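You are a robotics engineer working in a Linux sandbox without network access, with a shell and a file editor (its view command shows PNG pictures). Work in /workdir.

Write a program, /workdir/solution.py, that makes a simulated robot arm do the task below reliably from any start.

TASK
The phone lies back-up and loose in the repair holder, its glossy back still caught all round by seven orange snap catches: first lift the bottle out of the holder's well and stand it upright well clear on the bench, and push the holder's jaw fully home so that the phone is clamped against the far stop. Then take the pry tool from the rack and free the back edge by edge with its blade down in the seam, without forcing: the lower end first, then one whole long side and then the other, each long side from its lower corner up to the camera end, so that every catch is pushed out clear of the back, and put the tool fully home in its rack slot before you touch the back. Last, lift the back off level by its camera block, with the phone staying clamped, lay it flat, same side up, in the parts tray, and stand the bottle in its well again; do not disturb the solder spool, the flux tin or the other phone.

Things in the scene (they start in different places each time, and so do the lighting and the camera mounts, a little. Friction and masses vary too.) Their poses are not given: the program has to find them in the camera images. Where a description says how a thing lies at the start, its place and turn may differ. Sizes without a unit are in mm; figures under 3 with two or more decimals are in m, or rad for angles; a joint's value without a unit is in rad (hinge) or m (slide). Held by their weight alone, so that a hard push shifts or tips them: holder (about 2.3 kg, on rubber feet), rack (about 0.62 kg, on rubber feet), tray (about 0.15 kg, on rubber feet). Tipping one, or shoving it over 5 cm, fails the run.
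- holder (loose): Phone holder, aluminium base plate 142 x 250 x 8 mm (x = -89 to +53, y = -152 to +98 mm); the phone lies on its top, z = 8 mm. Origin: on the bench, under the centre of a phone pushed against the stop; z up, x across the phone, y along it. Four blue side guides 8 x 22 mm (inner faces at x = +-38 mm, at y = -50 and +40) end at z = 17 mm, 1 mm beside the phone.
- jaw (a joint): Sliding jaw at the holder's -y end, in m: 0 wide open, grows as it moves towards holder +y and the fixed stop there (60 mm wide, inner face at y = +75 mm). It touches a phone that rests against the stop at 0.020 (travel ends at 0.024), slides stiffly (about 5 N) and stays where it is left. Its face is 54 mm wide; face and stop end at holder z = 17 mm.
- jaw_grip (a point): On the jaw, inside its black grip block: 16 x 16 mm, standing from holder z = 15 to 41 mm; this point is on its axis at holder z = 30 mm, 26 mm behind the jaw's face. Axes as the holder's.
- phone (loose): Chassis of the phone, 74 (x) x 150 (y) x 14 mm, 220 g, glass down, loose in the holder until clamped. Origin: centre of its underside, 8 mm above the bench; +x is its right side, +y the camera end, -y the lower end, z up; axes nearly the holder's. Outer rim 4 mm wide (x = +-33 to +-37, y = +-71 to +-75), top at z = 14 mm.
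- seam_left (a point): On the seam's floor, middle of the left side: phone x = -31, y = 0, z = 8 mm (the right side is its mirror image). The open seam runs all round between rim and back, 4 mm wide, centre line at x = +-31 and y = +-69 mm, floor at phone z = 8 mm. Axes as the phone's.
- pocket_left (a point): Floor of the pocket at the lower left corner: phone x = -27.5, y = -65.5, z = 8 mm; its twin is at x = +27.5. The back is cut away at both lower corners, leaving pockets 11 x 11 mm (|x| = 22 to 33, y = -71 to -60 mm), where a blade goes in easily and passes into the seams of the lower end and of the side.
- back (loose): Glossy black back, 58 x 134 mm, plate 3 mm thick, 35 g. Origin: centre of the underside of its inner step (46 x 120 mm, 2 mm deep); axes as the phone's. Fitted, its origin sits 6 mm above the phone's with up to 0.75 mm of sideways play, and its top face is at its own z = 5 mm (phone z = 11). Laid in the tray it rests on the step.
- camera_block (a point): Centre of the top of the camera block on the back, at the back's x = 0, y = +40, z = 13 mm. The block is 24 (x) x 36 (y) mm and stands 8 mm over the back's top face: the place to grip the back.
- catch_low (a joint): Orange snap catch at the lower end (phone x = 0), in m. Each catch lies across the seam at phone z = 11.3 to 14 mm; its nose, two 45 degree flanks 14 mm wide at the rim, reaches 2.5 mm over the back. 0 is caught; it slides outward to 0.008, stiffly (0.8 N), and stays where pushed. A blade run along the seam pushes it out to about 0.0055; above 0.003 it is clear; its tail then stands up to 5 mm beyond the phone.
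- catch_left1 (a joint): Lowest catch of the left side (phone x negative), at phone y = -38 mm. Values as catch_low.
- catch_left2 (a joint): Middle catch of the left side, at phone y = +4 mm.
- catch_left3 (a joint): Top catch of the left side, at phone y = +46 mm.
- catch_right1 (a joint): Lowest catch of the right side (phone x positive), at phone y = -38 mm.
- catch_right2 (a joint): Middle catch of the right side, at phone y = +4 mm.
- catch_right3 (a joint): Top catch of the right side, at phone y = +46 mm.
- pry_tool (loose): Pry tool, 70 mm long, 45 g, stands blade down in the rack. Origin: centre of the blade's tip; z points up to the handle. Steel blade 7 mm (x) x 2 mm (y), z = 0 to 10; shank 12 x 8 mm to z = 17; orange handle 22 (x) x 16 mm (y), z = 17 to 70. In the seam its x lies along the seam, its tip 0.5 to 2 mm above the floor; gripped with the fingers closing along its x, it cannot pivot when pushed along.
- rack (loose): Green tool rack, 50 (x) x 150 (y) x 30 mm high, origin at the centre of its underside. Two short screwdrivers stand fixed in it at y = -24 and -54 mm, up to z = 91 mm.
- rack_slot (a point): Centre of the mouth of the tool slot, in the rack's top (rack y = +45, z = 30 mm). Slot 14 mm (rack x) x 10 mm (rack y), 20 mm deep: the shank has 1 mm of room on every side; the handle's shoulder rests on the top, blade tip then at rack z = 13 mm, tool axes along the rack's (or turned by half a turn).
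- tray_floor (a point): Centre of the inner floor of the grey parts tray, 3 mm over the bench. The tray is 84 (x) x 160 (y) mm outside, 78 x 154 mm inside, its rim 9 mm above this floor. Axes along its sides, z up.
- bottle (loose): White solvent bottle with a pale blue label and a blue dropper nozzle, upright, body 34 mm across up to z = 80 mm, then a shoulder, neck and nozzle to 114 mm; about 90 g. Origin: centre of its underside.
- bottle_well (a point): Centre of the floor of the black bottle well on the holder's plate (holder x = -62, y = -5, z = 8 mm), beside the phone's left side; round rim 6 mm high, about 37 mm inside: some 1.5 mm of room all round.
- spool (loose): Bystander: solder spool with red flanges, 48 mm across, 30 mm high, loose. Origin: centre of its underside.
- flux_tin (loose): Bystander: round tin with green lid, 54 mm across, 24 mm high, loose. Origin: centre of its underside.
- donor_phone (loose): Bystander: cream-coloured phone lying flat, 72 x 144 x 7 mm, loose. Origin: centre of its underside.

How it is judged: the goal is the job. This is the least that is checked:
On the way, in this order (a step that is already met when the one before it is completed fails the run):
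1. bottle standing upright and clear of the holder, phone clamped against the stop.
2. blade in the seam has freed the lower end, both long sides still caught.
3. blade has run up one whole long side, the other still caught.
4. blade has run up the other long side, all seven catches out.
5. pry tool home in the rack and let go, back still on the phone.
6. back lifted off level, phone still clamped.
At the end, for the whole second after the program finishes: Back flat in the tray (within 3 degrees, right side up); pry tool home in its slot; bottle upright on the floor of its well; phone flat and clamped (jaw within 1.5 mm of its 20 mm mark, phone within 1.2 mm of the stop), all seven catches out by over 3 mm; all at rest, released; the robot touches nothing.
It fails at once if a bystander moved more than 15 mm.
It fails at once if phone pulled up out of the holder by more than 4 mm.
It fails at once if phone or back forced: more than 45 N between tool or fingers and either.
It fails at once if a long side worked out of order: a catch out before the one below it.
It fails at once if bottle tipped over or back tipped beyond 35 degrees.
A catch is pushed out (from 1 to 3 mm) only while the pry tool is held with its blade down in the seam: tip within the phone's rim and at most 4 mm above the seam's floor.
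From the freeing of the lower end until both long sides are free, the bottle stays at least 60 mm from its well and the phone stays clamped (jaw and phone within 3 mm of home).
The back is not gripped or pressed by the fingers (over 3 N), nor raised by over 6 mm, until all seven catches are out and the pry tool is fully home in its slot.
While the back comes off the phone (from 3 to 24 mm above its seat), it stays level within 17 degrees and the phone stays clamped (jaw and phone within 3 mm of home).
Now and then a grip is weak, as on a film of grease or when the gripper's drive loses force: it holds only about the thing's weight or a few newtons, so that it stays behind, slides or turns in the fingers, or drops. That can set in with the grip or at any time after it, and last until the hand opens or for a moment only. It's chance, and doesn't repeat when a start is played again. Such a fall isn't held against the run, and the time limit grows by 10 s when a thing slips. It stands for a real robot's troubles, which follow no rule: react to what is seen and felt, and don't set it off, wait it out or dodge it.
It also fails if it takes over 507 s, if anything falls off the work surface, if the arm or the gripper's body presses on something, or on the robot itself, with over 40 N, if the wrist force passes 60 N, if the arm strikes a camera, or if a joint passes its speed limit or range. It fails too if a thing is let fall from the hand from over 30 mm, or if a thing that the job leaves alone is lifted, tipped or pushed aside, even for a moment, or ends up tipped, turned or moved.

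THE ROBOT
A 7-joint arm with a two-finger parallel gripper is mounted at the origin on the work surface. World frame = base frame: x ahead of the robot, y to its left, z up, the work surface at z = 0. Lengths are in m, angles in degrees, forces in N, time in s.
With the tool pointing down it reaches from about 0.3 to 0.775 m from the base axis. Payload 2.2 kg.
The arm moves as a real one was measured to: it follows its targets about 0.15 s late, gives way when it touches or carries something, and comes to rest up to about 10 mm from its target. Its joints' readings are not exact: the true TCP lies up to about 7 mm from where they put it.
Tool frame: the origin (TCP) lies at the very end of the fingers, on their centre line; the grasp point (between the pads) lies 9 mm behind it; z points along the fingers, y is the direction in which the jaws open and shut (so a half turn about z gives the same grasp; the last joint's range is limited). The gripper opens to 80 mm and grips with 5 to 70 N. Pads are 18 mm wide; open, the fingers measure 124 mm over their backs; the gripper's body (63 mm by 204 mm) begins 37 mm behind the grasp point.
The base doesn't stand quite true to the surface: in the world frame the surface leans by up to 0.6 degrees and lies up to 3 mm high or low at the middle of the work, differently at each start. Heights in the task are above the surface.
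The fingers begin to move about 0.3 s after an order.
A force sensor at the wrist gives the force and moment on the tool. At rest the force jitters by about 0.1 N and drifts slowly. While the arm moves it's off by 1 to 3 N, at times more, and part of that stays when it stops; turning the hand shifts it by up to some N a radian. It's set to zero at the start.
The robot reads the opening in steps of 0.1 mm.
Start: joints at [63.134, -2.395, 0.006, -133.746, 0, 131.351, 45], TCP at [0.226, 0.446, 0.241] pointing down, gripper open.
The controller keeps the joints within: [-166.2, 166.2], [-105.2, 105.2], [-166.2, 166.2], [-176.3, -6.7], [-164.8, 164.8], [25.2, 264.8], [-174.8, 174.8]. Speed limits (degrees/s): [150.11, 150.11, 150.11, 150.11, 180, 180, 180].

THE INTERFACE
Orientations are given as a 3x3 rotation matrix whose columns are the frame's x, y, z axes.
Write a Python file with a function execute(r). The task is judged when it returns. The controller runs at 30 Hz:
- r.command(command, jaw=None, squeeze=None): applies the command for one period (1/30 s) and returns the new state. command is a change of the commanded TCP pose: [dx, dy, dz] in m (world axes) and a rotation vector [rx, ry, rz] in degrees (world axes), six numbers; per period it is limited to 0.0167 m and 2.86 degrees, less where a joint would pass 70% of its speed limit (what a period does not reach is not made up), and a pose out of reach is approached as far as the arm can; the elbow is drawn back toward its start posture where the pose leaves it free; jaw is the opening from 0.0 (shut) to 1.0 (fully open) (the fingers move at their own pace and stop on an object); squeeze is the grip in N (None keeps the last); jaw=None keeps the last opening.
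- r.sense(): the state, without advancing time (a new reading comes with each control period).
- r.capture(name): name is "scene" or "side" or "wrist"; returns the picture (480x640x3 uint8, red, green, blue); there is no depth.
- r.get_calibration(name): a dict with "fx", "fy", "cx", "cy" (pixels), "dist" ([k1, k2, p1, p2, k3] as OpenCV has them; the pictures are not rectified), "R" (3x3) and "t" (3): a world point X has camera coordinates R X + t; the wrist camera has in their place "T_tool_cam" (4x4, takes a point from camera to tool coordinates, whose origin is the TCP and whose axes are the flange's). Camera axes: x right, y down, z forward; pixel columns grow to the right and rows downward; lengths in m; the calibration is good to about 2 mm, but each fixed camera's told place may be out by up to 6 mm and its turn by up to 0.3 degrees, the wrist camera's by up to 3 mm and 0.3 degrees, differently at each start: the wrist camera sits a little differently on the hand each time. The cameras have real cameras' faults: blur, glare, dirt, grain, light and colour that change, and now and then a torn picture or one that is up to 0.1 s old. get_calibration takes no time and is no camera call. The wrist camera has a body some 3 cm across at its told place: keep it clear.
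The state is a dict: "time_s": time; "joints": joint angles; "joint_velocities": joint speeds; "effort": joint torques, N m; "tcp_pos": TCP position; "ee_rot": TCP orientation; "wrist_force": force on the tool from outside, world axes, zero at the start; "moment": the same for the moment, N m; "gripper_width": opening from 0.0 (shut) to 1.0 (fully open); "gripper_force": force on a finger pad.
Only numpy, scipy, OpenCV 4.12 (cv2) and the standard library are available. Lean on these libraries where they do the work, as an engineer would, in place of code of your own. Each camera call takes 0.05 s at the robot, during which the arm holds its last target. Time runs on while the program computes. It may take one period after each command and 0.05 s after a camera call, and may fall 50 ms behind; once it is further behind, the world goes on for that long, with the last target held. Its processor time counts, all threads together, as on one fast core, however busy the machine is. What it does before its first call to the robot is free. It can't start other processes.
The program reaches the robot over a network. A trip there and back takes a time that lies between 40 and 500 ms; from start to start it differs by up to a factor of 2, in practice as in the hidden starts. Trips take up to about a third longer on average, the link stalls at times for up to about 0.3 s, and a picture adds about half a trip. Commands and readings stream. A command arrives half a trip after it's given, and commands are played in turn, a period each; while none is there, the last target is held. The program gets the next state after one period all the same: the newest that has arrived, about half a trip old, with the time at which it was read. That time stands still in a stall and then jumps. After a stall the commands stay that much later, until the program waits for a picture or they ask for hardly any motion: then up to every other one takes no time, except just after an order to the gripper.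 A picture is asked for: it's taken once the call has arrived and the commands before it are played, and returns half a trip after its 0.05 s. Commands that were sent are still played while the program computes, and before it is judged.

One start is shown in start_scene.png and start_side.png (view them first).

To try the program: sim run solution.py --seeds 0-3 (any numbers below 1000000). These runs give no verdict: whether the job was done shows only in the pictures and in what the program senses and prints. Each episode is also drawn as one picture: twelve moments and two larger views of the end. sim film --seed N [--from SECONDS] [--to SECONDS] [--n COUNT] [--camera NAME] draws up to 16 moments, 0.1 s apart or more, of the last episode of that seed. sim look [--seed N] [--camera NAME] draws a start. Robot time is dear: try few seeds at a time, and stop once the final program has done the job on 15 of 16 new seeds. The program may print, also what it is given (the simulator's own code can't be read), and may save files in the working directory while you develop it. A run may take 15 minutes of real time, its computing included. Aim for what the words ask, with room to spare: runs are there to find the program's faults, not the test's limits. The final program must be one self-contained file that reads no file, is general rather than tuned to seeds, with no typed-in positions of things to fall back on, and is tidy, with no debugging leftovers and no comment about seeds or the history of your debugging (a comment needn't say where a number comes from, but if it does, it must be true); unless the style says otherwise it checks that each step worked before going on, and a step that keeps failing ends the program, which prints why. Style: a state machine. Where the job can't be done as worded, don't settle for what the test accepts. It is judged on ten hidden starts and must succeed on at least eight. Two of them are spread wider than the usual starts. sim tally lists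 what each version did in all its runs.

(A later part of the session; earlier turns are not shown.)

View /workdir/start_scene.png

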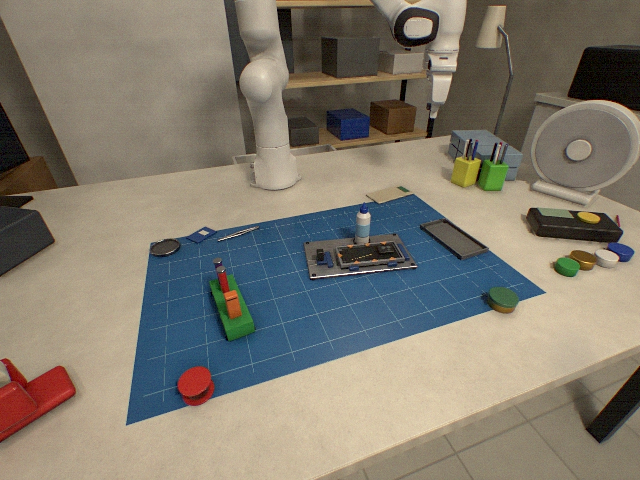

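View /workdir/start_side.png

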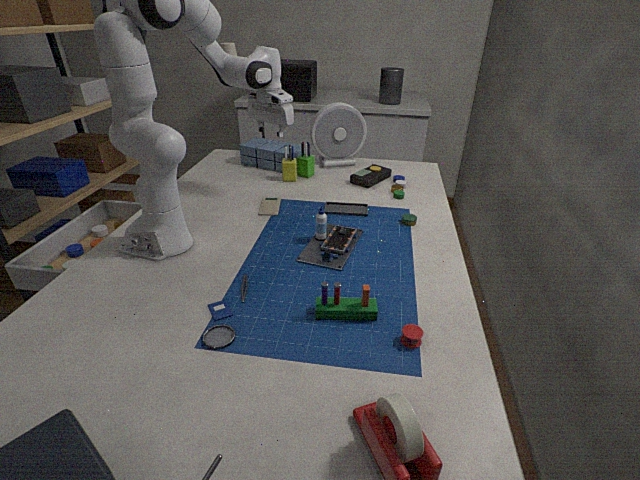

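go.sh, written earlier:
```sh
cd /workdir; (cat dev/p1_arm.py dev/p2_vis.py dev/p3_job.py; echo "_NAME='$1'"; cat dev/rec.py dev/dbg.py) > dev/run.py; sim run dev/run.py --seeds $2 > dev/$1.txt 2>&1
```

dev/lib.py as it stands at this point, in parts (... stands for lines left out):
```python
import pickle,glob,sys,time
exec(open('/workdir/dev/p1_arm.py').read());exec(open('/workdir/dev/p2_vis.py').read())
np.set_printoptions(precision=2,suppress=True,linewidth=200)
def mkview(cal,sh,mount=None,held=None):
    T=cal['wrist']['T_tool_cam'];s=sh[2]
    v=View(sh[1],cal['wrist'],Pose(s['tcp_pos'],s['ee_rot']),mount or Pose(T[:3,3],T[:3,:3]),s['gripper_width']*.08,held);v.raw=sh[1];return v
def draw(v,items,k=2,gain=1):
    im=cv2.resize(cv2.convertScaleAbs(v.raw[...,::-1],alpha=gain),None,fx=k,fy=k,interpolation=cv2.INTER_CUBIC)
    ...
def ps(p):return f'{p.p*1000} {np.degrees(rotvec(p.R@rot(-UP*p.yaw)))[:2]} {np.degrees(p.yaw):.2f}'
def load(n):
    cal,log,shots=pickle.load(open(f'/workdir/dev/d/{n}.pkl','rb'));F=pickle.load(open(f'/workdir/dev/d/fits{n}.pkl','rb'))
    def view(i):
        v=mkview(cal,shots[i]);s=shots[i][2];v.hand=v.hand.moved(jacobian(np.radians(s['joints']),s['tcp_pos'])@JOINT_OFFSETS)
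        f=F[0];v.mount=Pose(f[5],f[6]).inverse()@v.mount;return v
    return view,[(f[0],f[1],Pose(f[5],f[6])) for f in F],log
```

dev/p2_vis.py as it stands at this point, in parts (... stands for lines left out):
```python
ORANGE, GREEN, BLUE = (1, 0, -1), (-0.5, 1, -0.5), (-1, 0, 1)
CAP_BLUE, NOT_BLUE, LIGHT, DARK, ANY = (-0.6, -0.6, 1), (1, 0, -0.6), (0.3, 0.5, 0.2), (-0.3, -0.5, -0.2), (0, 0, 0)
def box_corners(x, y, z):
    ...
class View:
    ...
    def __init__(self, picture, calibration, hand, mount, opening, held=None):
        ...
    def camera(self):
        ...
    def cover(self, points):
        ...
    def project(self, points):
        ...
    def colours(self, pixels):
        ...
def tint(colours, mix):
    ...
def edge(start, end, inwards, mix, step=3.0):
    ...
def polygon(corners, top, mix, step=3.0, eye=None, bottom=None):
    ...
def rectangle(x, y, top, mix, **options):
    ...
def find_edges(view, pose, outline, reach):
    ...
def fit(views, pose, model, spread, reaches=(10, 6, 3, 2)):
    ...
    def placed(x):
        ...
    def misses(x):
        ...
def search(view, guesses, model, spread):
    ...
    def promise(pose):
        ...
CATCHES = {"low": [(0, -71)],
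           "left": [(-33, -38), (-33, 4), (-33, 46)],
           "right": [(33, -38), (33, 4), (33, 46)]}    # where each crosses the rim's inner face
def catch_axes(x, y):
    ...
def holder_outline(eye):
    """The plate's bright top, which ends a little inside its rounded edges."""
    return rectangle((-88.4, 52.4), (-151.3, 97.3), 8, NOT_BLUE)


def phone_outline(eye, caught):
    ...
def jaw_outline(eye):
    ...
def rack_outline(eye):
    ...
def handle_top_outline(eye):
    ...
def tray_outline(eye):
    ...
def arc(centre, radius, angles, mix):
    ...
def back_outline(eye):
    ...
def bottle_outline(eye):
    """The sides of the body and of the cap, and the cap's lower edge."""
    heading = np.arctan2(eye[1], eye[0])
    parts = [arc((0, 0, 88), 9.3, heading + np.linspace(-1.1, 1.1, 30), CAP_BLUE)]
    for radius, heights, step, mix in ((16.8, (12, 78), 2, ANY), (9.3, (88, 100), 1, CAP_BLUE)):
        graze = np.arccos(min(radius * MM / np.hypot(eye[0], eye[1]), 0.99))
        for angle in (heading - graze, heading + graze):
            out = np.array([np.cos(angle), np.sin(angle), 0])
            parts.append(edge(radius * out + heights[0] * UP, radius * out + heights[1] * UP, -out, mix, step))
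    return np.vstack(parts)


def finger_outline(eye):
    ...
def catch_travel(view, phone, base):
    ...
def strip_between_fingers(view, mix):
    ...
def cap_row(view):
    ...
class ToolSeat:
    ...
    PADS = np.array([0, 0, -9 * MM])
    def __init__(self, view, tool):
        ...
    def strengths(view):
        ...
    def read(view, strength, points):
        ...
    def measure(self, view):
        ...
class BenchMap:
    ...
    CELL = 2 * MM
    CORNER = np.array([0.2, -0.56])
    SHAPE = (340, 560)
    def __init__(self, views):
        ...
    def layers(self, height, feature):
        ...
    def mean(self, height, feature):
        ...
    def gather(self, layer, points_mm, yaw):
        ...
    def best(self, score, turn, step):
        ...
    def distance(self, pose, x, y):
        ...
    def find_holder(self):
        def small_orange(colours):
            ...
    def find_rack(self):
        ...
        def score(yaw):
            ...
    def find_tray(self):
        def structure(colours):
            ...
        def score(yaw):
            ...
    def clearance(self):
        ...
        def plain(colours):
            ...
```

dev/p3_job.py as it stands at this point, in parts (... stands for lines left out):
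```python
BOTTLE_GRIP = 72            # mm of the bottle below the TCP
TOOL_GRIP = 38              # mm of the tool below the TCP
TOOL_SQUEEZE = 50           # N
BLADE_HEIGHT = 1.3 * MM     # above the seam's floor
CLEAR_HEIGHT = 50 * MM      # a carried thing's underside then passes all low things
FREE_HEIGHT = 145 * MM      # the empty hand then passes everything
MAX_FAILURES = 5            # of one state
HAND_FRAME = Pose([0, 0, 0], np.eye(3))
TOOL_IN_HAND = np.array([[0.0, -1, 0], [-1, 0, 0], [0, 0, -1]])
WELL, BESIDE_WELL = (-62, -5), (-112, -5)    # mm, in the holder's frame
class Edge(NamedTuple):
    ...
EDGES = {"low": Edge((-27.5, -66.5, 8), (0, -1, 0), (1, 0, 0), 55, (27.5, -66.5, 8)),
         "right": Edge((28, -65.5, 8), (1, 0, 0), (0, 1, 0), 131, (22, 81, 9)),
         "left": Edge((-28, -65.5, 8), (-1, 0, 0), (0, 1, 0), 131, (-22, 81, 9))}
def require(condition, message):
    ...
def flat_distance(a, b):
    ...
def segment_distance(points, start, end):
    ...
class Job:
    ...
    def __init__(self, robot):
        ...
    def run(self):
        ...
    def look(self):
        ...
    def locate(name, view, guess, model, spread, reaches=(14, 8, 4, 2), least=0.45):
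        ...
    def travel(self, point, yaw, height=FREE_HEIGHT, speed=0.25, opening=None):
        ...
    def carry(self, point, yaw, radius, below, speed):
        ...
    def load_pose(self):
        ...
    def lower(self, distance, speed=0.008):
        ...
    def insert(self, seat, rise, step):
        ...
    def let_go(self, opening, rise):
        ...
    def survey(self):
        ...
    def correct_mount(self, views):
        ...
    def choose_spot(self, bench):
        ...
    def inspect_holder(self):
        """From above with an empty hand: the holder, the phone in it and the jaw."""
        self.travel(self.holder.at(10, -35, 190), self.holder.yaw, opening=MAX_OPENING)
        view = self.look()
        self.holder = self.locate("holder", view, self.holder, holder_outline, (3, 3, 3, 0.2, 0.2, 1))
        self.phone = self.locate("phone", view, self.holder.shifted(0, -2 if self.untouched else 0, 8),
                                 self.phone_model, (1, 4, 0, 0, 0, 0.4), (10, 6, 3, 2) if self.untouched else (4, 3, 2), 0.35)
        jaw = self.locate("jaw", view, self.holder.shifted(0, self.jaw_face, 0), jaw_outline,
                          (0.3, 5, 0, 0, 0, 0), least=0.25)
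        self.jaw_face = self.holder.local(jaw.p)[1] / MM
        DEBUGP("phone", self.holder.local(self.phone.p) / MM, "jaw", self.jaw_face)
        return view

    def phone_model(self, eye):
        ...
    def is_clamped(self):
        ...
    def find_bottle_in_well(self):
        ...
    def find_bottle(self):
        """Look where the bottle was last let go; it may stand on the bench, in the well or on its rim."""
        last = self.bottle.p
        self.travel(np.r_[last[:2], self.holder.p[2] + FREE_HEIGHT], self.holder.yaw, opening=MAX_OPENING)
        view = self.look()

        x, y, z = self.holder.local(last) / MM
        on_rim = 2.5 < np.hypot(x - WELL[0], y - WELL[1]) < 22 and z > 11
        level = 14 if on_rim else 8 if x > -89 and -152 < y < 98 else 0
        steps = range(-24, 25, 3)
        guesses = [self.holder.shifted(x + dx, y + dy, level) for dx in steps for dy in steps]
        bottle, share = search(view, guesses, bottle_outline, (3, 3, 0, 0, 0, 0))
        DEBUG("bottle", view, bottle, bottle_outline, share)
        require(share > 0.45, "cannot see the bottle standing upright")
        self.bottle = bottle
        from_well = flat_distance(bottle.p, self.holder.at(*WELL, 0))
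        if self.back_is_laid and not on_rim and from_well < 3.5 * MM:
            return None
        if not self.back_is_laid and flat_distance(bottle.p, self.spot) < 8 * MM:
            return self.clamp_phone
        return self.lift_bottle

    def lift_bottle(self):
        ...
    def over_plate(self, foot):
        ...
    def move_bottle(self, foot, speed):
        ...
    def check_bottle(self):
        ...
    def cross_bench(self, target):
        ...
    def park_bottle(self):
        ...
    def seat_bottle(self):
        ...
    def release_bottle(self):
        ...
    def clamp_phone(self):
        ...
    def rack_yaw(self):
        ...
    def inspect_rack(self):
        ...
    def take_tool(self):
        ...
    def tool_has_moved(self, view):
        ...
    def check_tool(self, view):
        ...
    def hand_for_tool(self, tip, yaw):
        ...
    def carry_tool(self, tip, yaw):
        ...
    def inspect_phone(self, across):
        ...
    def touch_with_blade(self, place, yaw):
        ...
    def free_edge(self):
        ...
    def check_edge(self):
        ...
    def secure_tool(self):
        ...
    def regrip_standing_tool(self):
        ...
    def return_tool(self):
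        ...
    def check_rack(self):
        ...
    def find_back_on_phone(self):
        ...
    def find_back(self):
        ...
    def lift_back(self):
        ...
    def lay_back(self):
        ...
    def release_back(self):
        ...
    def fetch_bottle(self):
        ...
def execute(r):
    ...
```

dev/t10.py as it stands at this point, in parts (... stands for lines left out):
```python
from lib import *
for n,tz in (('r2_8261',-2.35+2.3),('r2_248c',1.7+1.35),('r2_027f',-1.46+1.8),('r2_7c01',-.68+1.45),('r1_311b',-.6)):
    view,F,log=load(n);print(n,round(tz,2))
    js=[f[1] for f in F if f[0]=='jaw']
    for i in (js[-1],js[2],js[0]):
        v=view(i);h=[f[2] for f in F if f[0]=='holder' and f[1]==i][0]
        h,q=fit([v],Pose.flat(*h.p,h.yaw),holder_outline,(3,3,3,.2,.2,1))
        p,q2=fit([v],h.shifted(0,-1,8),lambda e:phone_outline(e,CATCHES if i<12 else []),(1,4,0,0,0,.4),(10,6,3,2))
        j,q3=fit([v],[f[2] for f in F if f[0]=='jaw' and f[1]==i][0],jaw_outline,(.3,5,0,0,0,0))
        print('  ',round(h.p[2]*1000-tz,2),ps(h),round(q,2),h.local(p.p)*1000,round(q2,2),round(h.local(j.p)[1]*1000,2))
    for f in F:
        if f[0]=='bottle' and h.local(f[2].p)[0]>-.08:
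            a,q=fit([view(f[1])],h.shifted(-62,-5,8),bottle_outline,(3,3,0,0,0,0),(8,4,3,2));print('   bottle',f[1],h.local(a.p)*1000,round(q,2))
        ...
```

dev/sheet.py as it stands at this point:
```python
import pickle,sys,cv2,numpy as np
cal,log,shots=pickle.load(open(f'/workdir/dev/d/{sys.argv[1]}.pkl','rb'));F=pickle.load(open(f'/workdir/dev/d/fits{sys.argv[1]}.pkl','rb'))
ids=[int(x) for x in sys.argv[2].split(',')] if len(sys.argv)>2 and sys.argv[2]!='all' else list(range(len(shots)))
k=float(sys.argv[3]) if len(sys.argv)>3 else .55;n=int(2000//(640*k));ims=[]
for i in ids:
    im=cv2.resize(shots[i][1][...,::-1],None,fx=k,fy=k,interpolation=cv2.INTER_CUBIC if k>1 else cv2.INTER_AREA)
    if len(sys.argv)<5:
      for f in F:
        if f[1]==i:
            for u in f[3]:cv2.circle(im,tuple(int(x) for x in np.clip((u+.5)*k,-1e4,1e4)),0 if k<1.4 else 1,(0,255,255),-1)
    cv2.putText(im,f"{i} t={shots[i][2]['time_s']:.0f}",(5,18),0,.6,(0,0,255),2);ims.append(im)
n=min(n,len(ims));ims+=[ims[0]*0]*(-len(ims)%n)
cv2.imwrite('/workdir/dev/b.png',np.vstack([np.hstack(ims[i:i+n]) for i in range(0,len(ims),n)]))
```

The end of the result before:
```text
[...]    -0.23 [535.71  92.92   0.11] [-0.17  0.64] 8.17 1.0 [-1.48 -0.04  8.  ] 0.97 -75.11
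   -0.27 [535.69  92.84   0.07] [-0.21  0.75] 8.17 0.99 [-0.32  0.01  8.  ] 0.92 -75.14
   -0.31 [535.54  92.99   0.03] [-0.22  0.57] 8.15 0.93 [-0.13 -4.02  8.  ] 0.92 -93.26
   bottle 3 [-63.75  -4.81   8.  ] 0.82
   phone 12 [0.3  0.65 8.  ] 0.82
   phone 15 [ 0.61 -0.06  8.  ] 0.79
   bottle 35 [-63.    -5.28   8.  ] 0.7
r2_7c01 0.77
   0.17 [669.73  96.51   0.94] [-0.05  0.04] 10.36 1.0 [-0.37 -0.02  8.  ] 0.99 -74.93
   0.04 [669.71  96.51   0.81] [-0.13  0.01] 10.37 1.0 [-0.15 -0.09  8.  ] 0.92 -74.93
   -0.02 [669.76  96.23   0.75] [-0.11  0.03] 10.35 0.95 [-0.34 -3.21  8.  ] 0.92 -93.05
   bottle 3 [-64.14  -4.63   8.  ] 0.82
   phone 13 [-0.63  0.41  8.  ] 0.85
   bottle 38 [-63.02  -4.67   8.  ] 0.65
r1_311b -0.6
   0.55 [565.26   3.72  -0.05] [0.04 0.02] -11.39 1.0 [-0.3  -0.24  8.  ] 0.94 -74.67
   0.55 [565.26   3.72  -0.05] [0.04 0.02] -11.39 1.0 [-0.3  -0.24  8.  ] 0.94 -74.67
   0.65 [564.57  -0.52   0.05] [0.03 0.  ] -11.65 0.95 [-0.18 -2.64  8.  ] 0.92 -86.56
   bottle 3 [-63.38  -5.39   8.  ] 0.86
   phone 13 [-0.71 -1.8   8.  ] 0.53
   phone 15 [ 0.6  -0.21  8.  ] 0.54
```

```bash
cd /workdir; python3 - <<'E'
def sub(s,a,b):
    assert s.count(a)==1,(a,s.count(a));return s.replace(a,b)
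s=open('dev/p2_vis.py').read()
s=sub(s,"arc((0, 0, 88), 9.3,","arc((0, 0, 90), 9.5,");s=sub(s,"(9.3, (88, 100), 1","(9.5, (90, 100), 1");s=sub(s,"(16.8, (12","(17, (12")
open('dev/p2_vis.py','w').write(s)
s=open('dev/p3_job.py').read()
s=sub(s,"(3, 3, 3, 0.2, 0.2, 1))","(3, 3, 3, 0, 0, 1))")
s=sub(s,'''        steps = range(-24, 25, 3)
        guesses = [self.holder.shifted(x + dx, y + dy, level)''','''        level = z if abs(z - level) < 2.5 else level
        steps = range(-24, 25, 3)
        guesses = [self.holder.shifted(x + dx, y + dy, level)''')
open('dev/p3_job.py','w').write(s)
E
sed -i 's/(3,3,3,.2,.2,1)/(3,3,3,0,0,1)/' dev/t10.py; python3 dev/t10.py
sed -i 's/^def DEBUGP(\*a):.*/def DEBUGP(*a):print("     ",round(_ARM[0].state["time_s"],1),*[round(float(x),2) if isinstance(x,float) else np.array(x) if isinstance(x,list) else x for x in a])/' dev/dbg.py
```

```text
r2_8261 -0.05
   -0.01 [607.67  86.73  -0.06] [0. 0.] 12.98 0.97 [-0.38  0.1   8.  ] 0.9 -74.64
   -0.01 [607.67  86.73  -0.06] [0. 0.] 12.98 0.97 [-0.38  0.1   8.  ] 0.9 -74.64
   -0.17 [607.67  86.75  -0.22] [0. 0.] 12.94 0.93 [-0.41 -3.71  8.  ] 0.91 -93.41
   bottle 3 [-61.58  -5.13   8.  ] 0.92
   phone 12 [-0.82  0.33  8.  ] 0.77
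   phone 14 [ 1.02 -0.07  8.  ] 0.79
   phone 15 [ 0.96 -0.09  8.  ] 0.79
r2_248c 3.05
   1.23 [528.65  78.03   4.28] [0. 0.] -11.96 0.95 [-1.02  0.17  8.  ] 0.94 -74.93
   1.46 [528.7   78.22   4.51] [0. 0.] -11.90 0.94 [-0.11  0.25  8.  ] 0.84 -74.74
   1.03 [528.6   78.37   4.08] [0. 0.] -11.92 0.92 [ 0.02 -3.99  8.  ] 0.9 -87.27
   bottle 3 [-61.21  -4.93   8.  ] 0.98
   phone 14 [-0.63  0.37  8.  ] 0.71
   bottle 34 [-60.84  -4.95   8.  ] 0.88
r2_027f 0.34
   0.47 [535.85  92.77   0.81] [0. 0.] 8.13 0.99 [-1.21  0.15  8.  ] 0.95 -74.95
   0.58 [535.88  92.66   0.92] [0. 0.] 8.14 0.97 [0.02 0.3  8.  ] 0.87 -74.94
   0.35 [535.71  92.79   0.69] [0. 0.] 8.11 0.91 [ 0.13 -3.74  8.  ] 0.89 -93.04
   bottle 3 [-61.63  -4.78   8.  ] 0.84
   phone 12 [0.39 1.09 8.  ] 0.75
   phone 15 [0.81 0.37 8.  ] 0.73
   bottle 35 [-61.45  -4.72   8.  ] 0.85
r2_7c01 0.77
   0.23 [669.75  96.48   1.  ] [0. 0.] 10.35 1.0 [-0.34  0.01  8.  ] 0.99 -74.9
   0.14 [669.75  96.4    0.91] [0. 0.] 10.34 1.0 [-0.12  0.03  8.  ] 0.93 -74.82
   0.08 [669.8   96.14   0.85] [0. 0.] 10.33 0.95 [-0.31 -3.1   8.  ] 0.92 -92.95
   bottle 3 [-62.8   -4.45   8.  ] 0.92
   phone 13 [-0.63  0.54  8.  ] 0.82
   bottle 38 [-62.3   -4.26   8.  ] 0.93
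r1_311b -0.6
   0.55 [565.27   3.75  -0.05] [0. 0.] -11.38 1.0 [-0.29 -0.27  8.  ] 0.94 -74.7
   0.55 [565.27   3.75  -0.05] [0. 0.] -11.38 1.0 [-0.29 -0.27  8.  ] 0.94 -74.7
   0.63 [564.57  -0.5    0.03] [0. 0.] -11.65 0.95 [-0.18 -2.67  8.  ] 0.92 -86.58
   bottle 3 [-62.18  -5.64   8.  ] 0.96
   phone 13 [-0.7  -1.82  8.  ] 0.52
   phone 15 [ 0.6  -0.23  8.  ] 0.54
```

```bash
cd /workdir; sed -i 's/(-88.4, 52.4), (-151.3, 97.3)/(-88.5, 52.5), (-151.5, 97.5)/' dev/p2_vis.py; time bash dev/go.sh r3 20-23; grep -v -E "^ +fit |tool change -?0\.[0-4] -?0\.|s  [a-z_]+$" dev/r3.txt; grep -E "^ +fit " dev/r3.txt | awk '{if($NF<0.68)print}'
```

```text
seed 20: ran (319.48 s, 3.82 s of it while the program computed)
  peaks (forces smoothed over 0.04 s; joint_speed as a share of its limit): {'wrist_N': 9.36, 'joint_speed': 0.41}
  printed:
    TAG 2c3d
          10.2 spot [ 0.43 -0.02  0.  ] [-188.42   38.79    0.  ] 0.09 True
          15.4 phone [-0.65 -5.42  8.  ] jaw -88.62
          27.9 cap 398 0
          44.1 phone [-0.67 -5.38  8.  ] jaw -88.61
          55.9 jaw force 9.44 [   0.21 -123.39   28.82]
          60.5 phone [-0.47  0.23  8.  ] jaw -74.97
          64.8 tool in rack [-0.24 45.11 13.  ]
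          83.4 phone [-0.11  0.05  8.  ]
          90.2 touch [-0.37  0.2   0.55] [-0.89  0.06  3.88]
          98.0 touch [-0.24 -0.17  0.2 ] [-0.47  0.21  3.64]
          101.4 wall 2.58 [-27.69 -70.52   9.67] height 1.48
          106.6 end False [ 27.02 -70.43   9.7 ] [-0.28  1.3   0.02]
          108.2 PROBE blade height 1.0
          115.3 phone [0.87 0.04 8.  ]
          115.3 catches [ 6.25  0.    0.    0.   -0.25 -0.5  -0.25]
          117.4 phone [0.89 0.11 8.  ]
          124.5 touch [-0.41 -0.25 -0.28] [-0.68 -0.22  3.17]
          133.4 touch [-0.44  0.09  0.62] [-1.01 -0.17  3.69]
          138.4 wall 2.21 [ 32.34 -65.19   9.69] height 1.07
          148.9 end False [32.2  63.99  9.27] [-1.06 -0.24  0.07]
          150.6 PROBE blade height 1.28
          157.5 phone [0.9  0.21 8.  ]
          157.5 catches [6.   0.   0.   0.   6.   5.75 6.  ]
          159.0 phone [0.92 0.17 8.  ]
          165.4 touch [-0.1  -0.39 -0.63] [-0.41 -0.08  3.21]
          174.1 touch [-0.15  0.02  0.21] [-0.68  0.37  3.64]
          179.1 wall 1.41 [-33.31 -65.8    9.66] height 1.45
          189.6 end False [-34.07  64.54   8.68] [ 0.1  -0.29  0.09]
          191.2 PROBE blade height 1.25
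          193.3 tool change -0.2 1.0 [ 19.4 -25.6]
          196.6 phone [-1.08  0.18  8.  ]
          196.6 catches [6.   5.25 5.25 5.   6.   5.75 5.75]
          209.8 insert True [-0.1  -0.04 -0.17]
          217.0 tool in rack [-0.06 44.84 13.  ]
          221.4 phone [-1.42  0.17  8.  ] jaw -74.98
          229.2 depth 6.91
     231.2 s  lift_back failed: the grip went weak
          238.0 back in tray [309.98 215.89  15.68]
          246.5 depth 7.85
     248.8 s  lift_back failed: the grip went weak
          255.3 back in tray [310.17 216.16  16.33]
          263.5 depth 7.55
          281.0 back in tray [30.33 67.89  5.38]
          285.3 phone [-1.36  0.17  8.  ] jaw -74.92
          301.6 cap 403 0
          306.4 cap 403 -1
          312.4 insert True [ 0.43 -0.59 -0.08]
    Done.
seed 21: ran (327.4 s, 2.46 s of it while the program computed)
  peaks (forces smoothed over 0.04 s; joint_speed as a share of its limit): {'wrist_N': 10.16, 'joint_speed': 0.39}
  printed:
    TAG 9365
          11.8 spot [ 0.49 -0.02  0.  ] [-149.26 -130.82    0.  ] 0.13 False
          17.5 phone [-0.01 -0.11  8.  ] jaw -91.75
          31.2 cap 399 0
          50.5 phone [-0.05 -0.16  8.  ] jaw -91.73
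          63.0 jaw force 9.98 [  -0.24 -121.76   29.03]
          68.1 phone [-0.16  0.87  8.  ] jaw -73.58
          74.0 tool in rack [-0.54 45.85 13.  ]
      84.4 s  take_tool failed: the grip went weak
          90.4 tool in rack [-0.95 45.82 13.  ]
          110.5 phone [-0.58  1.99  8.  ]
          117.5 touch [-0.5   0.05  1.02] [-0.67 -0.04  3.99]
          125.2 touch [-0.09  0.17  1.35] [-0.94  0.01  4.5 ]
          128.4 wall 3.13 [-27.43 -69.44  10.6 ] height 1.25
          133.6 end False [ 27.21 -69.05  10.18] [-0.1   0.29  0.17]
          135.3 PROBE blade height 1.03
          143.9 phone [0.92 1.11 8.  ]
          143.9 catches [ 5.5   0.    0.    0.    0.   -0.25  0.  ]
          146.1 tool change 0.5 0.8 [ 18.7 -25.3]
          146.1 phone [0.86 1.16 8.  ]
          153.0 touch [-0.55 -0.23  0.27] [-0.44 -0.03  3.25]
          160.4 touch [-0.24  0.19  0.99] [-0.91  0.09  4.42]
          165.9 wall 1.47 [ 33.45 -65.13  10.14] height 1.15
          176.6 end False [33.41 65.05  9.63] [-0.41 -0.03  0.14]
          178.3 PROBE blade height 1.27
          184.4 phone [0.91 1.13 8.  ]
          184.4 catches [5.5 0.  0.  0.  5.5 5.  5. ]
          186.4 phone [0.9  1.18 8.  ]
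          193.9 touch [-0.43 -0.18  0.51] [-0.38 -0.05  3.36]
          202.7 touch [-0.35 -0.03  1.34] [-1.04 -0.23  4.99]
          208.1 wall 2.12 [-32.23 -65.36  10.74] height 1.4
          218.7 end False [-32.9   65.69   9.81] [ 0.61  0.17 -0.05]
          220.4 PROBE blade height 1.04
          222.9 tool change 0.5 0.8 [ 18.7 -25.3]
          228.1 tool change 0.5 0.8 [ 18.7 -25.3]
          228.1 phone [-1.11  1.07  8.  ]
          228.1 catches [5.25 6.25 6.   5.75 5.5  5.   5.25]
          242.8 insert True [-0.05  0.06 -0.13]
          250.8 tool in rack [-0.46 45.   13.  ]
          257.2 phone [-1.09  0.74  8.  ] jaw -73.65
          266.2 depth 6.71
          283.2 back in tray [30.28 69.4  10.55]
          288.6 phone [-0.88  0.8   8.  ] jaw -73.51
          306.9 cap 397 0
          313.7 cap 397 0
          320.1 insert True [0.21 0.1  0.28]
    Done.
seed 22: ran (336.45 s, 3.32 s of it while the program computed)
  peaks (forces smoothed over 0.04 s; joint_speed as a share of its limit): {'wrist_N': 9.34, 'joint_speed': 0.43}
  printed:
    TAG 28eb
          11.0 spot [0.41 0.04 0.  ] [-160.02   -3.73    0.  ] 0.05 True
          16.2 phone [-0.54 -0.58  8.  ] jaw -90.4
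          29.1 cap 403 0
          44.4 phone [-0.57 -0.58  8.  ] jaw -90.4
          56.4 jaw force 9.54 [  -0.06 -122.86   29.02]
          62.2 phone [-0.25  0.46  8.  ] jaw -73.86
          65.8 tool in rack [-0.39 45.51 13.  ]
      74.7 s  take_tool failed: the grip went weak
          80.3 tool in rack [-0.58 45.44 13.  ]
      88.4 s  take_tool failed: the grip went weak
          94.1 tool in rack [-1.29 45.52 13.  ]
          113.5 tool change 0.3 1.0 [ 18.  -26.2]
          113.5 phone [-1.06  1.24  8.  ]
          120.7 touch [-0.19  0.17  0.28] [-0.87 -0.2   3.73]
          127.4 touch [0.11 0.05 0.44] [-0.78  0.07  4.37]
          131.1 wall 3.11 [-27.5  -69.76   9.78] height 1.34
          136.1 end False [ 27.35 -69.58   9.48] [-0.23  0.76 -0.03]
          137.8 PROBE blade height 1.08
          145.8 tool change 0.2 1.0 [ 18.  -26.2]
          145.8 phone [0.43 0.46 8.  ]
          145.8 catches [ 6.    0.    0.    0.    0.   -0.5   0.25]
          147.9 tool change 0.3 1.0 [ 18.  -26.2]
          147.9 phone [0.42 0.53 8.  ]
          154.8 touch [-0.28 -0.35 -0.04] [-0.56 -0.24  3.24]
          163.8 touch [-0.21  0.01  0.3 ] [-1.    0.01  3.93]
          167.1 wall 1.23 [ 33.13 -65.04   9.5 ] height 1.2
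          177.6 end False [33.31 64.78  9.29] [-0.12 -0.07  0.07]
          179.3 PROBE blade height 1.24
          184.8 phone [0.47 0.64 8.  ]
          184.8 catches [6.  0.  0.  0.  5.5 5.  5. ]
          186.3 tool change 0.3 1.0 [ 18.  -26.2]
          186.3 phone [0.49 0.64 8.  ]
          192.8 touch [ 0.03 -0.41  0.13] [-0.64 -0.25  4.08]
          201.6 touch [ 0.08 -0.08  0.47] [-1.15 -0.27  4.43]
          205.4 wall 1.93 [-32.54 -65.79  10.17] height 1.7
          215.9 end False [-32.98  64.72   9.38] [ 0.49 -0.09  0.08]
          217.5 PROBE blade height 1.16
          219.7 tool change 0.2 1.2 [ 18.  -26.2]
          223.1 tool change 0.2 1.0 [ 18.  -26.2]
          223.1 phone [-1.52  0.63  8.  ]
          223.1 catches [6.   6.25 6.   5.5  5.5  5.   5.  ]
          235.3 insert True [-0.27 -0.15 -0.14]
          242.4 tool in rack [ 0.24 44.62 13.  ]
          247.8 phone [-1.28  0.41  8.  ] jaw -73.85
          255.6 depth 6.94
     258.6 s  lift_back failed: the grip went weak
          266.1 back in tray [415.7   49.94  13.39]
          274.7 depth 7.19
          292.9 back in tray [34.35 73.02 18.12]
          298.8 phone [-1.2   0.38  8.  ] jaw -73.89
          318.5 cap 403 0
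          322.3 cap 403 0
          329.1 insert True [ 0.57 -0.15  0.77]
    Done.
seed 23: ran (308.61 s, 2.74 s of it while the program computed)
  peaks (forces smoothed over 0.04 s; joint_speed as a share of its limit): {'wrist_N': 9.88, 'joint_speed': 0.34}
  printed:
    TAG d606
          11.7 spot [0.34 0.13 0.  ] [-166.07  -49.69    0.  ] 0.07 False
          16.9 phone [-0.62 -1.13  8.  ] jaw -89.71
          31.1 cap 406 0
          48.0 phone [-0.37 -1.14  8.  ] jaw -89.63
          59.7 jaw force 10.13 [  -0.19 -122.65   29.06]
          66.2 phone [-0.96  0.34  8.  ] jaw -73.98
          71.1 tool in rack [-0.29 44.89 13.  ]
          92.5 phone [-0.16  0.77  8.  ]
          99.2 touch [ 0.22  0.27 -0.01] [-0.97 -0.05  4.28]
          107.1 touch [ 0.61  0.19 -0.24] [-1.02  0.09  4.54]
          111.1 wall 2.66 [-27.5  -70.68   9.18] height 1.42
          116.3 end False [ 27.59 -70.14   9.24] [0.28 0.89 0.01]
          117.9 PROBE blade height 1.14
          128.1 phone [0.46 0.04 8.  ]
          128.1 catches [ 5.75  0.25  0.25  0.25  0.5  -1.25  0.25]
          130.3 phone [0.5  0.05 8.  ]
          137.9 touch [-0.08 -0.14 -0.53] [-0.64  0.01  3.36]
          147.0 touch [ 0.2  -0.1   0.04] [-0.77 -0.03  4.15]
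          151.0 wall 2.14 [ 32.3  -65.2    9.06] height 1.02
          161.6 end False [31.8  65.38  8.79] [-1.05 -0.03  0.  ]
          163.2 PROBE blade height 1.16
          169.1 tool change 0.3 1.0 [ 19.5 -25.8]
          169.1 phone [0.38 0.23 8.  ]
          169.1 catches [5.75 0.25 0.25 0.   5.75 4.75 5.75]
          171.0 phone [0.34 0.24 8.  ]
          178.2 touch [-0.11 -0.01 -0.75] [-0.51 -0.28  2.77]
          187.2 touch [ 0.46 -0.02 -0.23] [-0.9  -0.15  4.08]
          191.2 wall 1.85 [-32.55 -65.62   9.61] height 1.84
          201.7 end False [-33.9   65.48   8.47] [-0.24 -0.04 -0.16]
          203.4 PROBE blade height 1.19
          205.8 tool change 0.3 1.0 [ 19.5 -25.8]
          209.3 phone [-1.19  0.31  8.  ]
          209.3 catches [5.75 6.25 6.25 5.75 5.5  4.5  5.25]
          223.1 insert True [ 0.01  0.07 -0.15]
          230.8 tool in rack [-0.6 44.9 13. ]
          235.1 phone [-1.48  0.41  8.  ] jaw -74.04
          243.2 depth 6.7
          260.8 back in tray [38.65 69.99  3.9 ]
          267.5 phone [-1.25  0.43  8.  ] jaw -74.04
          288.2 cap 411 0
          293.6 cap 411 0
          300.8 insert True [ 0.74  0.16 -0.67]
    Done.
seed 20 drawn, picture: /workdir/pics/film_18_20.png
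seed 21 drawn, picture: /workdir/pics/film_18_21.png
seed 22 drawn, picture: /workdir/pics/film_18_22.png
seed 23 drawn, picture: /workdir/pics/film_18_23.png
4 run
          fit jaw 4 [ 620.96 -142.76    2.1 ] [0. 0.] 0.6 0.58
          fit jaw 8 [ 620.94 -142.75    2.09] [0. 0.] 0.59 0.58
          fit jaw 9 [ 621.3  -129.14    2.08] [0. 0.] 0.59 0.55
          fit jaw 27 [ 620.91 -129.18    2.18] [0. 0.] 0.59 0.58
          fit tray 28 [ 446.32 -304.3     0.  ] [0. 0.] 92.79 0.0
          fit tray 29 [ 446.32 -304.3     0.  ] [0. 0.] 92.79 0.0
          fit tray 30 [ 447.51 -303.91    0.  ] [0. 0.] 93.53 0.53
          fit jaw 31 [ 620.89 -129.01    2.12] [0. 0.] 0.57 0.55
          fit jaw 3 [642.34 -16.03   0.42] [0. 0.] -11.89 0.61
          fit jaw 7 [642.32 -15.82   0.53] [0. 0.] -11.9 0.61
          fit jaw 8 [645.96   1.97   0.5 ] [0. 0.] -11.85 0.61
          fit jaw 31 [645.91   2.04   0.31] [0. 0.] -11.81 0.61
          fit jaw 33 [645.98   1.94   0.61] [0. 0.] -11.86 0.61
          fit tray 1 [ 594.   -293.59    0.  ] [0. 0.] 91.7 0.56
          fit jaw 3 [574.7  -37.56  -1.55] [0. 0.] 4.49 0.61
          fit jaw 7 [574.73 -37.61  -1.58] [0. 0.] 4.48 0.61
          fit jaw 9 [573.41 -21.16  -1.45] [0. 0.] 4.46 0.61
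          fit jaw 30 [573.41 -21.15  -1.46] [0. 0.] 4.54 0.58
          fit tray 31 [ 594.   -293.59    0.  ] [0. 0.] 91.7 0.0
          fit jaw 34 [573.35 -21.11  -1.52] [0. 0.] 4.49 0.61
          fit phone 17 [518.08 144.52  10.67] [0. 0.] -11.17 0.67
          fit phone 18 [518.13 144.52  10.67] [0. 0.] -11.23 0.66
          fit bottle 35 [453.7  152.38   9.75] [0. 0.] -11.07 0.65

real	6m9.510s
user	0m0.039s
sys	0m0.013s
```

```bash
cd /workdir; cat > dev/g.py <<'E'
import pickle,sys,numpy as np
for n in sys.argv[1:]:
    cal,log,shots=pickle.load(open(f'/workdir/dev/d/{n}.pkl','rb'));last=None;o=[]
    for l in log:
        s=l[0];f=s['gripper_force'];k=round(f) if f>.5 and s['gripper_width']>.1 else 0
        if last is None or abs(k-last)>2:o.append(f"{s['time_s']:.1f}:{f:.1f}N/{s['gripper_width']*80:.1f}");last=k
    print(n,' '.join(o))
E
python3 dev/g.py r3_2c3d r3_9365 r3_28eb r3_d606 r2_7c01
cat > dev/t10.py <<'E'
from lib import *
for n in ('r3_2c3d','r3_9365','r3_28eb','r3_d606','r2_248c','r2_8261'):
    view,F,log=load(n);print(n)
    js=[f[1] for f in F if f[0]=='jaw']
    for sp in ((0,0),(.2,0),(.2,.2)):
      for i in (js[2],):
        v=view(i);h=[f[2] for f in F if f[0]=='holder' and f[1]==i][0]
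        h,q=fit([v],Pose.flat(*h.p,h.yaw),holder_outline,(3,3,3,*sp,1))
        p,q2=fit([v],h.shifted(0,-1,8),lambda e:phone_outline(e,CATCHES if i<12 else []),(1,4,0,0,0,.4),(10,6,3,2))
        j,q3=fit([v],[f[2] for f in F if f[0]=='jaw' and f[1]==i][0],jaw_outline,(.3,5,0,0,0,0))
        print('  ',ps(h),round(q,2),h.local(p.p)*1000,round(q2,2),round(h.local(j.p)[1]*1000,2))
E
python3 dev/t10.py
cat > dev/pick.py <<'E'
import pickle,sys,cv2,numpy as np
ims=[];k=float(sys.argv[1])
for a in sys.argv[2:]:
    n,what=a.split(':');cal,log,shots=pickle.load(open(f'/workdir/dev/d/{n}.pkl','rb'));F=pickle.load(open(f'/workdir/dev/d/fits{n}.pkl','rb'))
    for w in what.split(','):
        i=int(w) if w.lstrip('-').isdigit() else [f[1] for f in F if f[0]==w][-1]
        im=cv2.resize(shots[i][1][...,::-1],None,fx=k,fy=k,interpolation=cv2.INTER_AREA)
        for f in F:
            if f[1]==i:
                for u in f[3]:cv2.circle(im,tuple(int(x) for x in np.clip((u+.5)*k,-1e4,1e4)),0,(0,255,255),-1)
        cv2.putText(im,f"{n} {i} t={shots[i][2]['time_s']:.0f}",(5,18),0,.6,(0,0,255),2);ims.append(im)
n=min(int(2000//(640*k)),len(ims));ims+=[ims[0]*0]*(-len(ims)%n)
cv2.imwrite('/workdir/dev/b.png',np.vstack([np.hstack(ims[i:i+n]) for i in range(0,len(ims),n)]))
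E
python3 dev/pick.py 1 r3_2c3d:back,jaw,bottle r3_9365:back,jaw,bottle r3_28eb:back,31,bottle r3_d606:back,jaw,bottle
```

View /workdir/dev/b.png

```text
r3_2c3d 0.0:0.0N/80.0 24.3:35.1N/32.6 36.2:40.0N/32.3 36.5:2.9N/33.1 36.6:0.0N/35.2 72.7:50.0N/21.6 211.4:39.9N/21.6 211.7:15.1N/21.8 211.7:0.0N/22.8 230.6:24.3N/35.3 230.7:30.0N/35.2 230.8:16.8N/35.5 230.9:7.1N/35.6 230.9:1.8N/35.8 248.2:30.1N/35.2 248.3:22.5N/35.3 248.4:8.8N/35.6 250.5:0.0N/36.4 265.0:30.1N/35.3 275.8:40.0N/35.0 276.1:23.5N/35.2 276.2:0.0N/37.9 298.0:19.0N/32.9 298.1:35.0N/32.5 312.8:40.0N/32.3 313.1:9.3N/32.8 313.1:0.0N/34.6
r3_9365 0.0:0.0N/80.0 26.8:35.0N/32.6 41.8:40.0N/32.3 42.0:3.0N/33.2 42.1:0.0N/35.8 83.8:50.0N/21.6 84.0:21.1N/21.8 84.1:6.7N/21.8 84.1:3.6N/21.9 85.2:0.1N/21.9 100.3:50.1N/21.6 245.0:40.0N/21.6 245.3:0.0N/22.4 267.9:30.0N/35.3 277.6:40.0N/35.2 277.9:22.6N/35.3 278.0:0.0N/37.3 302.6:23.8N/32.9 302.7:35.0N/32.5 320.6:40.0N/32.3 320.9:3.2N/33.1 320.9:0.0N/35.2
r3_28eb 0.0:0.0N/80.0 25.3:35.1N/32.6 36.5:40.0N/32.3 36.8:9.0N/32.8 36.9:0.0N/35.8 74.1:50.0N/21.6 74.3:21.1N/21.8 74.4:8.9N/21.8 74.4:4.4N/21.8 74.9:50.0N/21.6 75.1:40.0N/21.6 75.4:0.0N/22.4 87.9:49.9N/21.6 88.0:37.5N/21.6 88.1:11.9N/21.8 88.1:3.8N/21.9 88.2:1.5N/21.9 102.1:7.8N/21.9 102.2:49.9N/21.6 237.0:39.9N/21.6 237.3:15.4N/21.8 237.3:0.0N/23.3 257.1:30.1N/35.3 258.6:14.0N/35.5 258.6:9.4N/35.6 261.2:0.0N/36.4 276.3:30.0N/35.2 287.6:40.0N/35.0 287.9:1.0N/35.8 314.9:35.1N/32.6 329.5:40.0N/32.3 329.8:2.6N/33.2 329.8:0.0N/35.2
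r3_d606 0.0:0.0N/80.0 26.7:35.0N/32.3 39.8:40.0N/32.3 40.0:19.3N/32.5 40.1:0.0N/34.4 80.3:50.0N/21.6 225.1:40.0N/21.6 225.4:0.0N/22.1 243.5:2.5N/46.1 243.8:0.2N/46.1 244.9:30.0N/35.2 255.4:40.0N/35.0 255.7:0.0N/36.2 284.1:35.0N/32.5 301.2:40.0N/32.3 301.5:19.6N/32.5 301.6:0.0N/34.0
r2_7c01 0.0:0.0N/80.0 27.1:35.1N/32.6 39.3:40.0N/32.5 39.6:0.3N/33.7 78.2:3.4N/21.8 78.3:49.9N/21.6 205.8:39.9N/21.6 206.2:0.0N/23.3 227.0:30.0N/35.3 237.3:40.0N/35.2 237.6:9.8N/35.6 237.7:0.0N/37.3 260.3:35.1N/32.6 264.2:17.5N/32.9 267.8:3.5N/33.4 267.9:0.0N/35.0 280.0:35.1N/32.6 296.8:40.0N/32.3 297.1:2.9N/33.2 297.1:0.0N/35.2
r3_2c3d
   [620.07 -54.18   2.08] [0. 0.] 0.59 0.98 [-0.47  0.22  8.  ] 0.91 -74.96
   [620.09 -54.25   2.13] [0.08 0.  ] 0.57 0.98 [-0.47  0.31  8.  ] 0.91 -74.88
   [620.07 -54.24   1.94] [0.07 0.25] 0.57 0.98 [-0.59  0.3   8.  ] 0.91 -74.89
r3_9365
   [660.86  74.03   0.5 ] [0. 0.] -11.85 0.96 [-0.16  0.87  8.  ] 0.91 -73.58
   [660.88  74.4    0.36] [-0.37  0.08] -11.77 0.97 [-0.16  0.45  8.  ] 0.92 -73.94
   [660.78  74.67  -0.54] [-0.34  0.87] -11.72 1.0 [-0.51  0.2   8.  ] 0.9 -74.19
r3_28eb
   [567.55  52.47  -1.46] [0. 0.] 4.46 0.99 [-0.25  0.46  8.  ] 0.95 -73.85
   [567.55  52.47  -1.45] [0. 0.] 4.46 0.99 [-0.25  0.46  8.  ] 0.95 -73.85
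   [567.43  52.58  -2.07] [-0.09  0.67] 4.49 0.99 [-0.52  0.35  8.  ] 0.93 -73.97
r3_d606
   [517.63 144.56   2.67] [0. 0.] -11.02 0.9 [-0.96  0.35  8.  ] 0.82 -73.96
   [517.63 144.58   2.67] [-0.02  0.  ] -11.01 0.9 [-0.96  0.33  8.  ] 0.82 -73.98
   [517.56 145.15   2.  ] [-0.53  1.02] -10.95 1.0 [-1.25 -0.19  8.  ] 0.79 -74.53
r2_248c
   [528.55  78.24   4.08] [0. 0.] -11.90 0.93 [-0.12  0.22  8.  ] 0.89 -74.73
   [528.55  78.16   4.12] [ 0.08 -0.02] -11.92 0.94 [-0.12  0.32  8.  ] 0.89 -74.65
   [528.37  78.53   2.85] [0.18 1.1 ] -11.88 0.99 [-0.61 -0.04  8.  ] 0.89 -74.98
r2_8261
   [607.52  86.69  -0.48] [0. 0.] 12.97 0.97 [-0.37  0.11  8.  ] 0.9 -74.63
   [607.66  86.37  -0.26] [0.3  0.07] 12.88 0.96 [-0.36  0.51  8.  ] 0.91 -74.29
   [607.43  86.56  -1.17] [0.01 0.79] 12.94 0.99 [-0.71  0.27  8.  ] 0.89 -74.53
```

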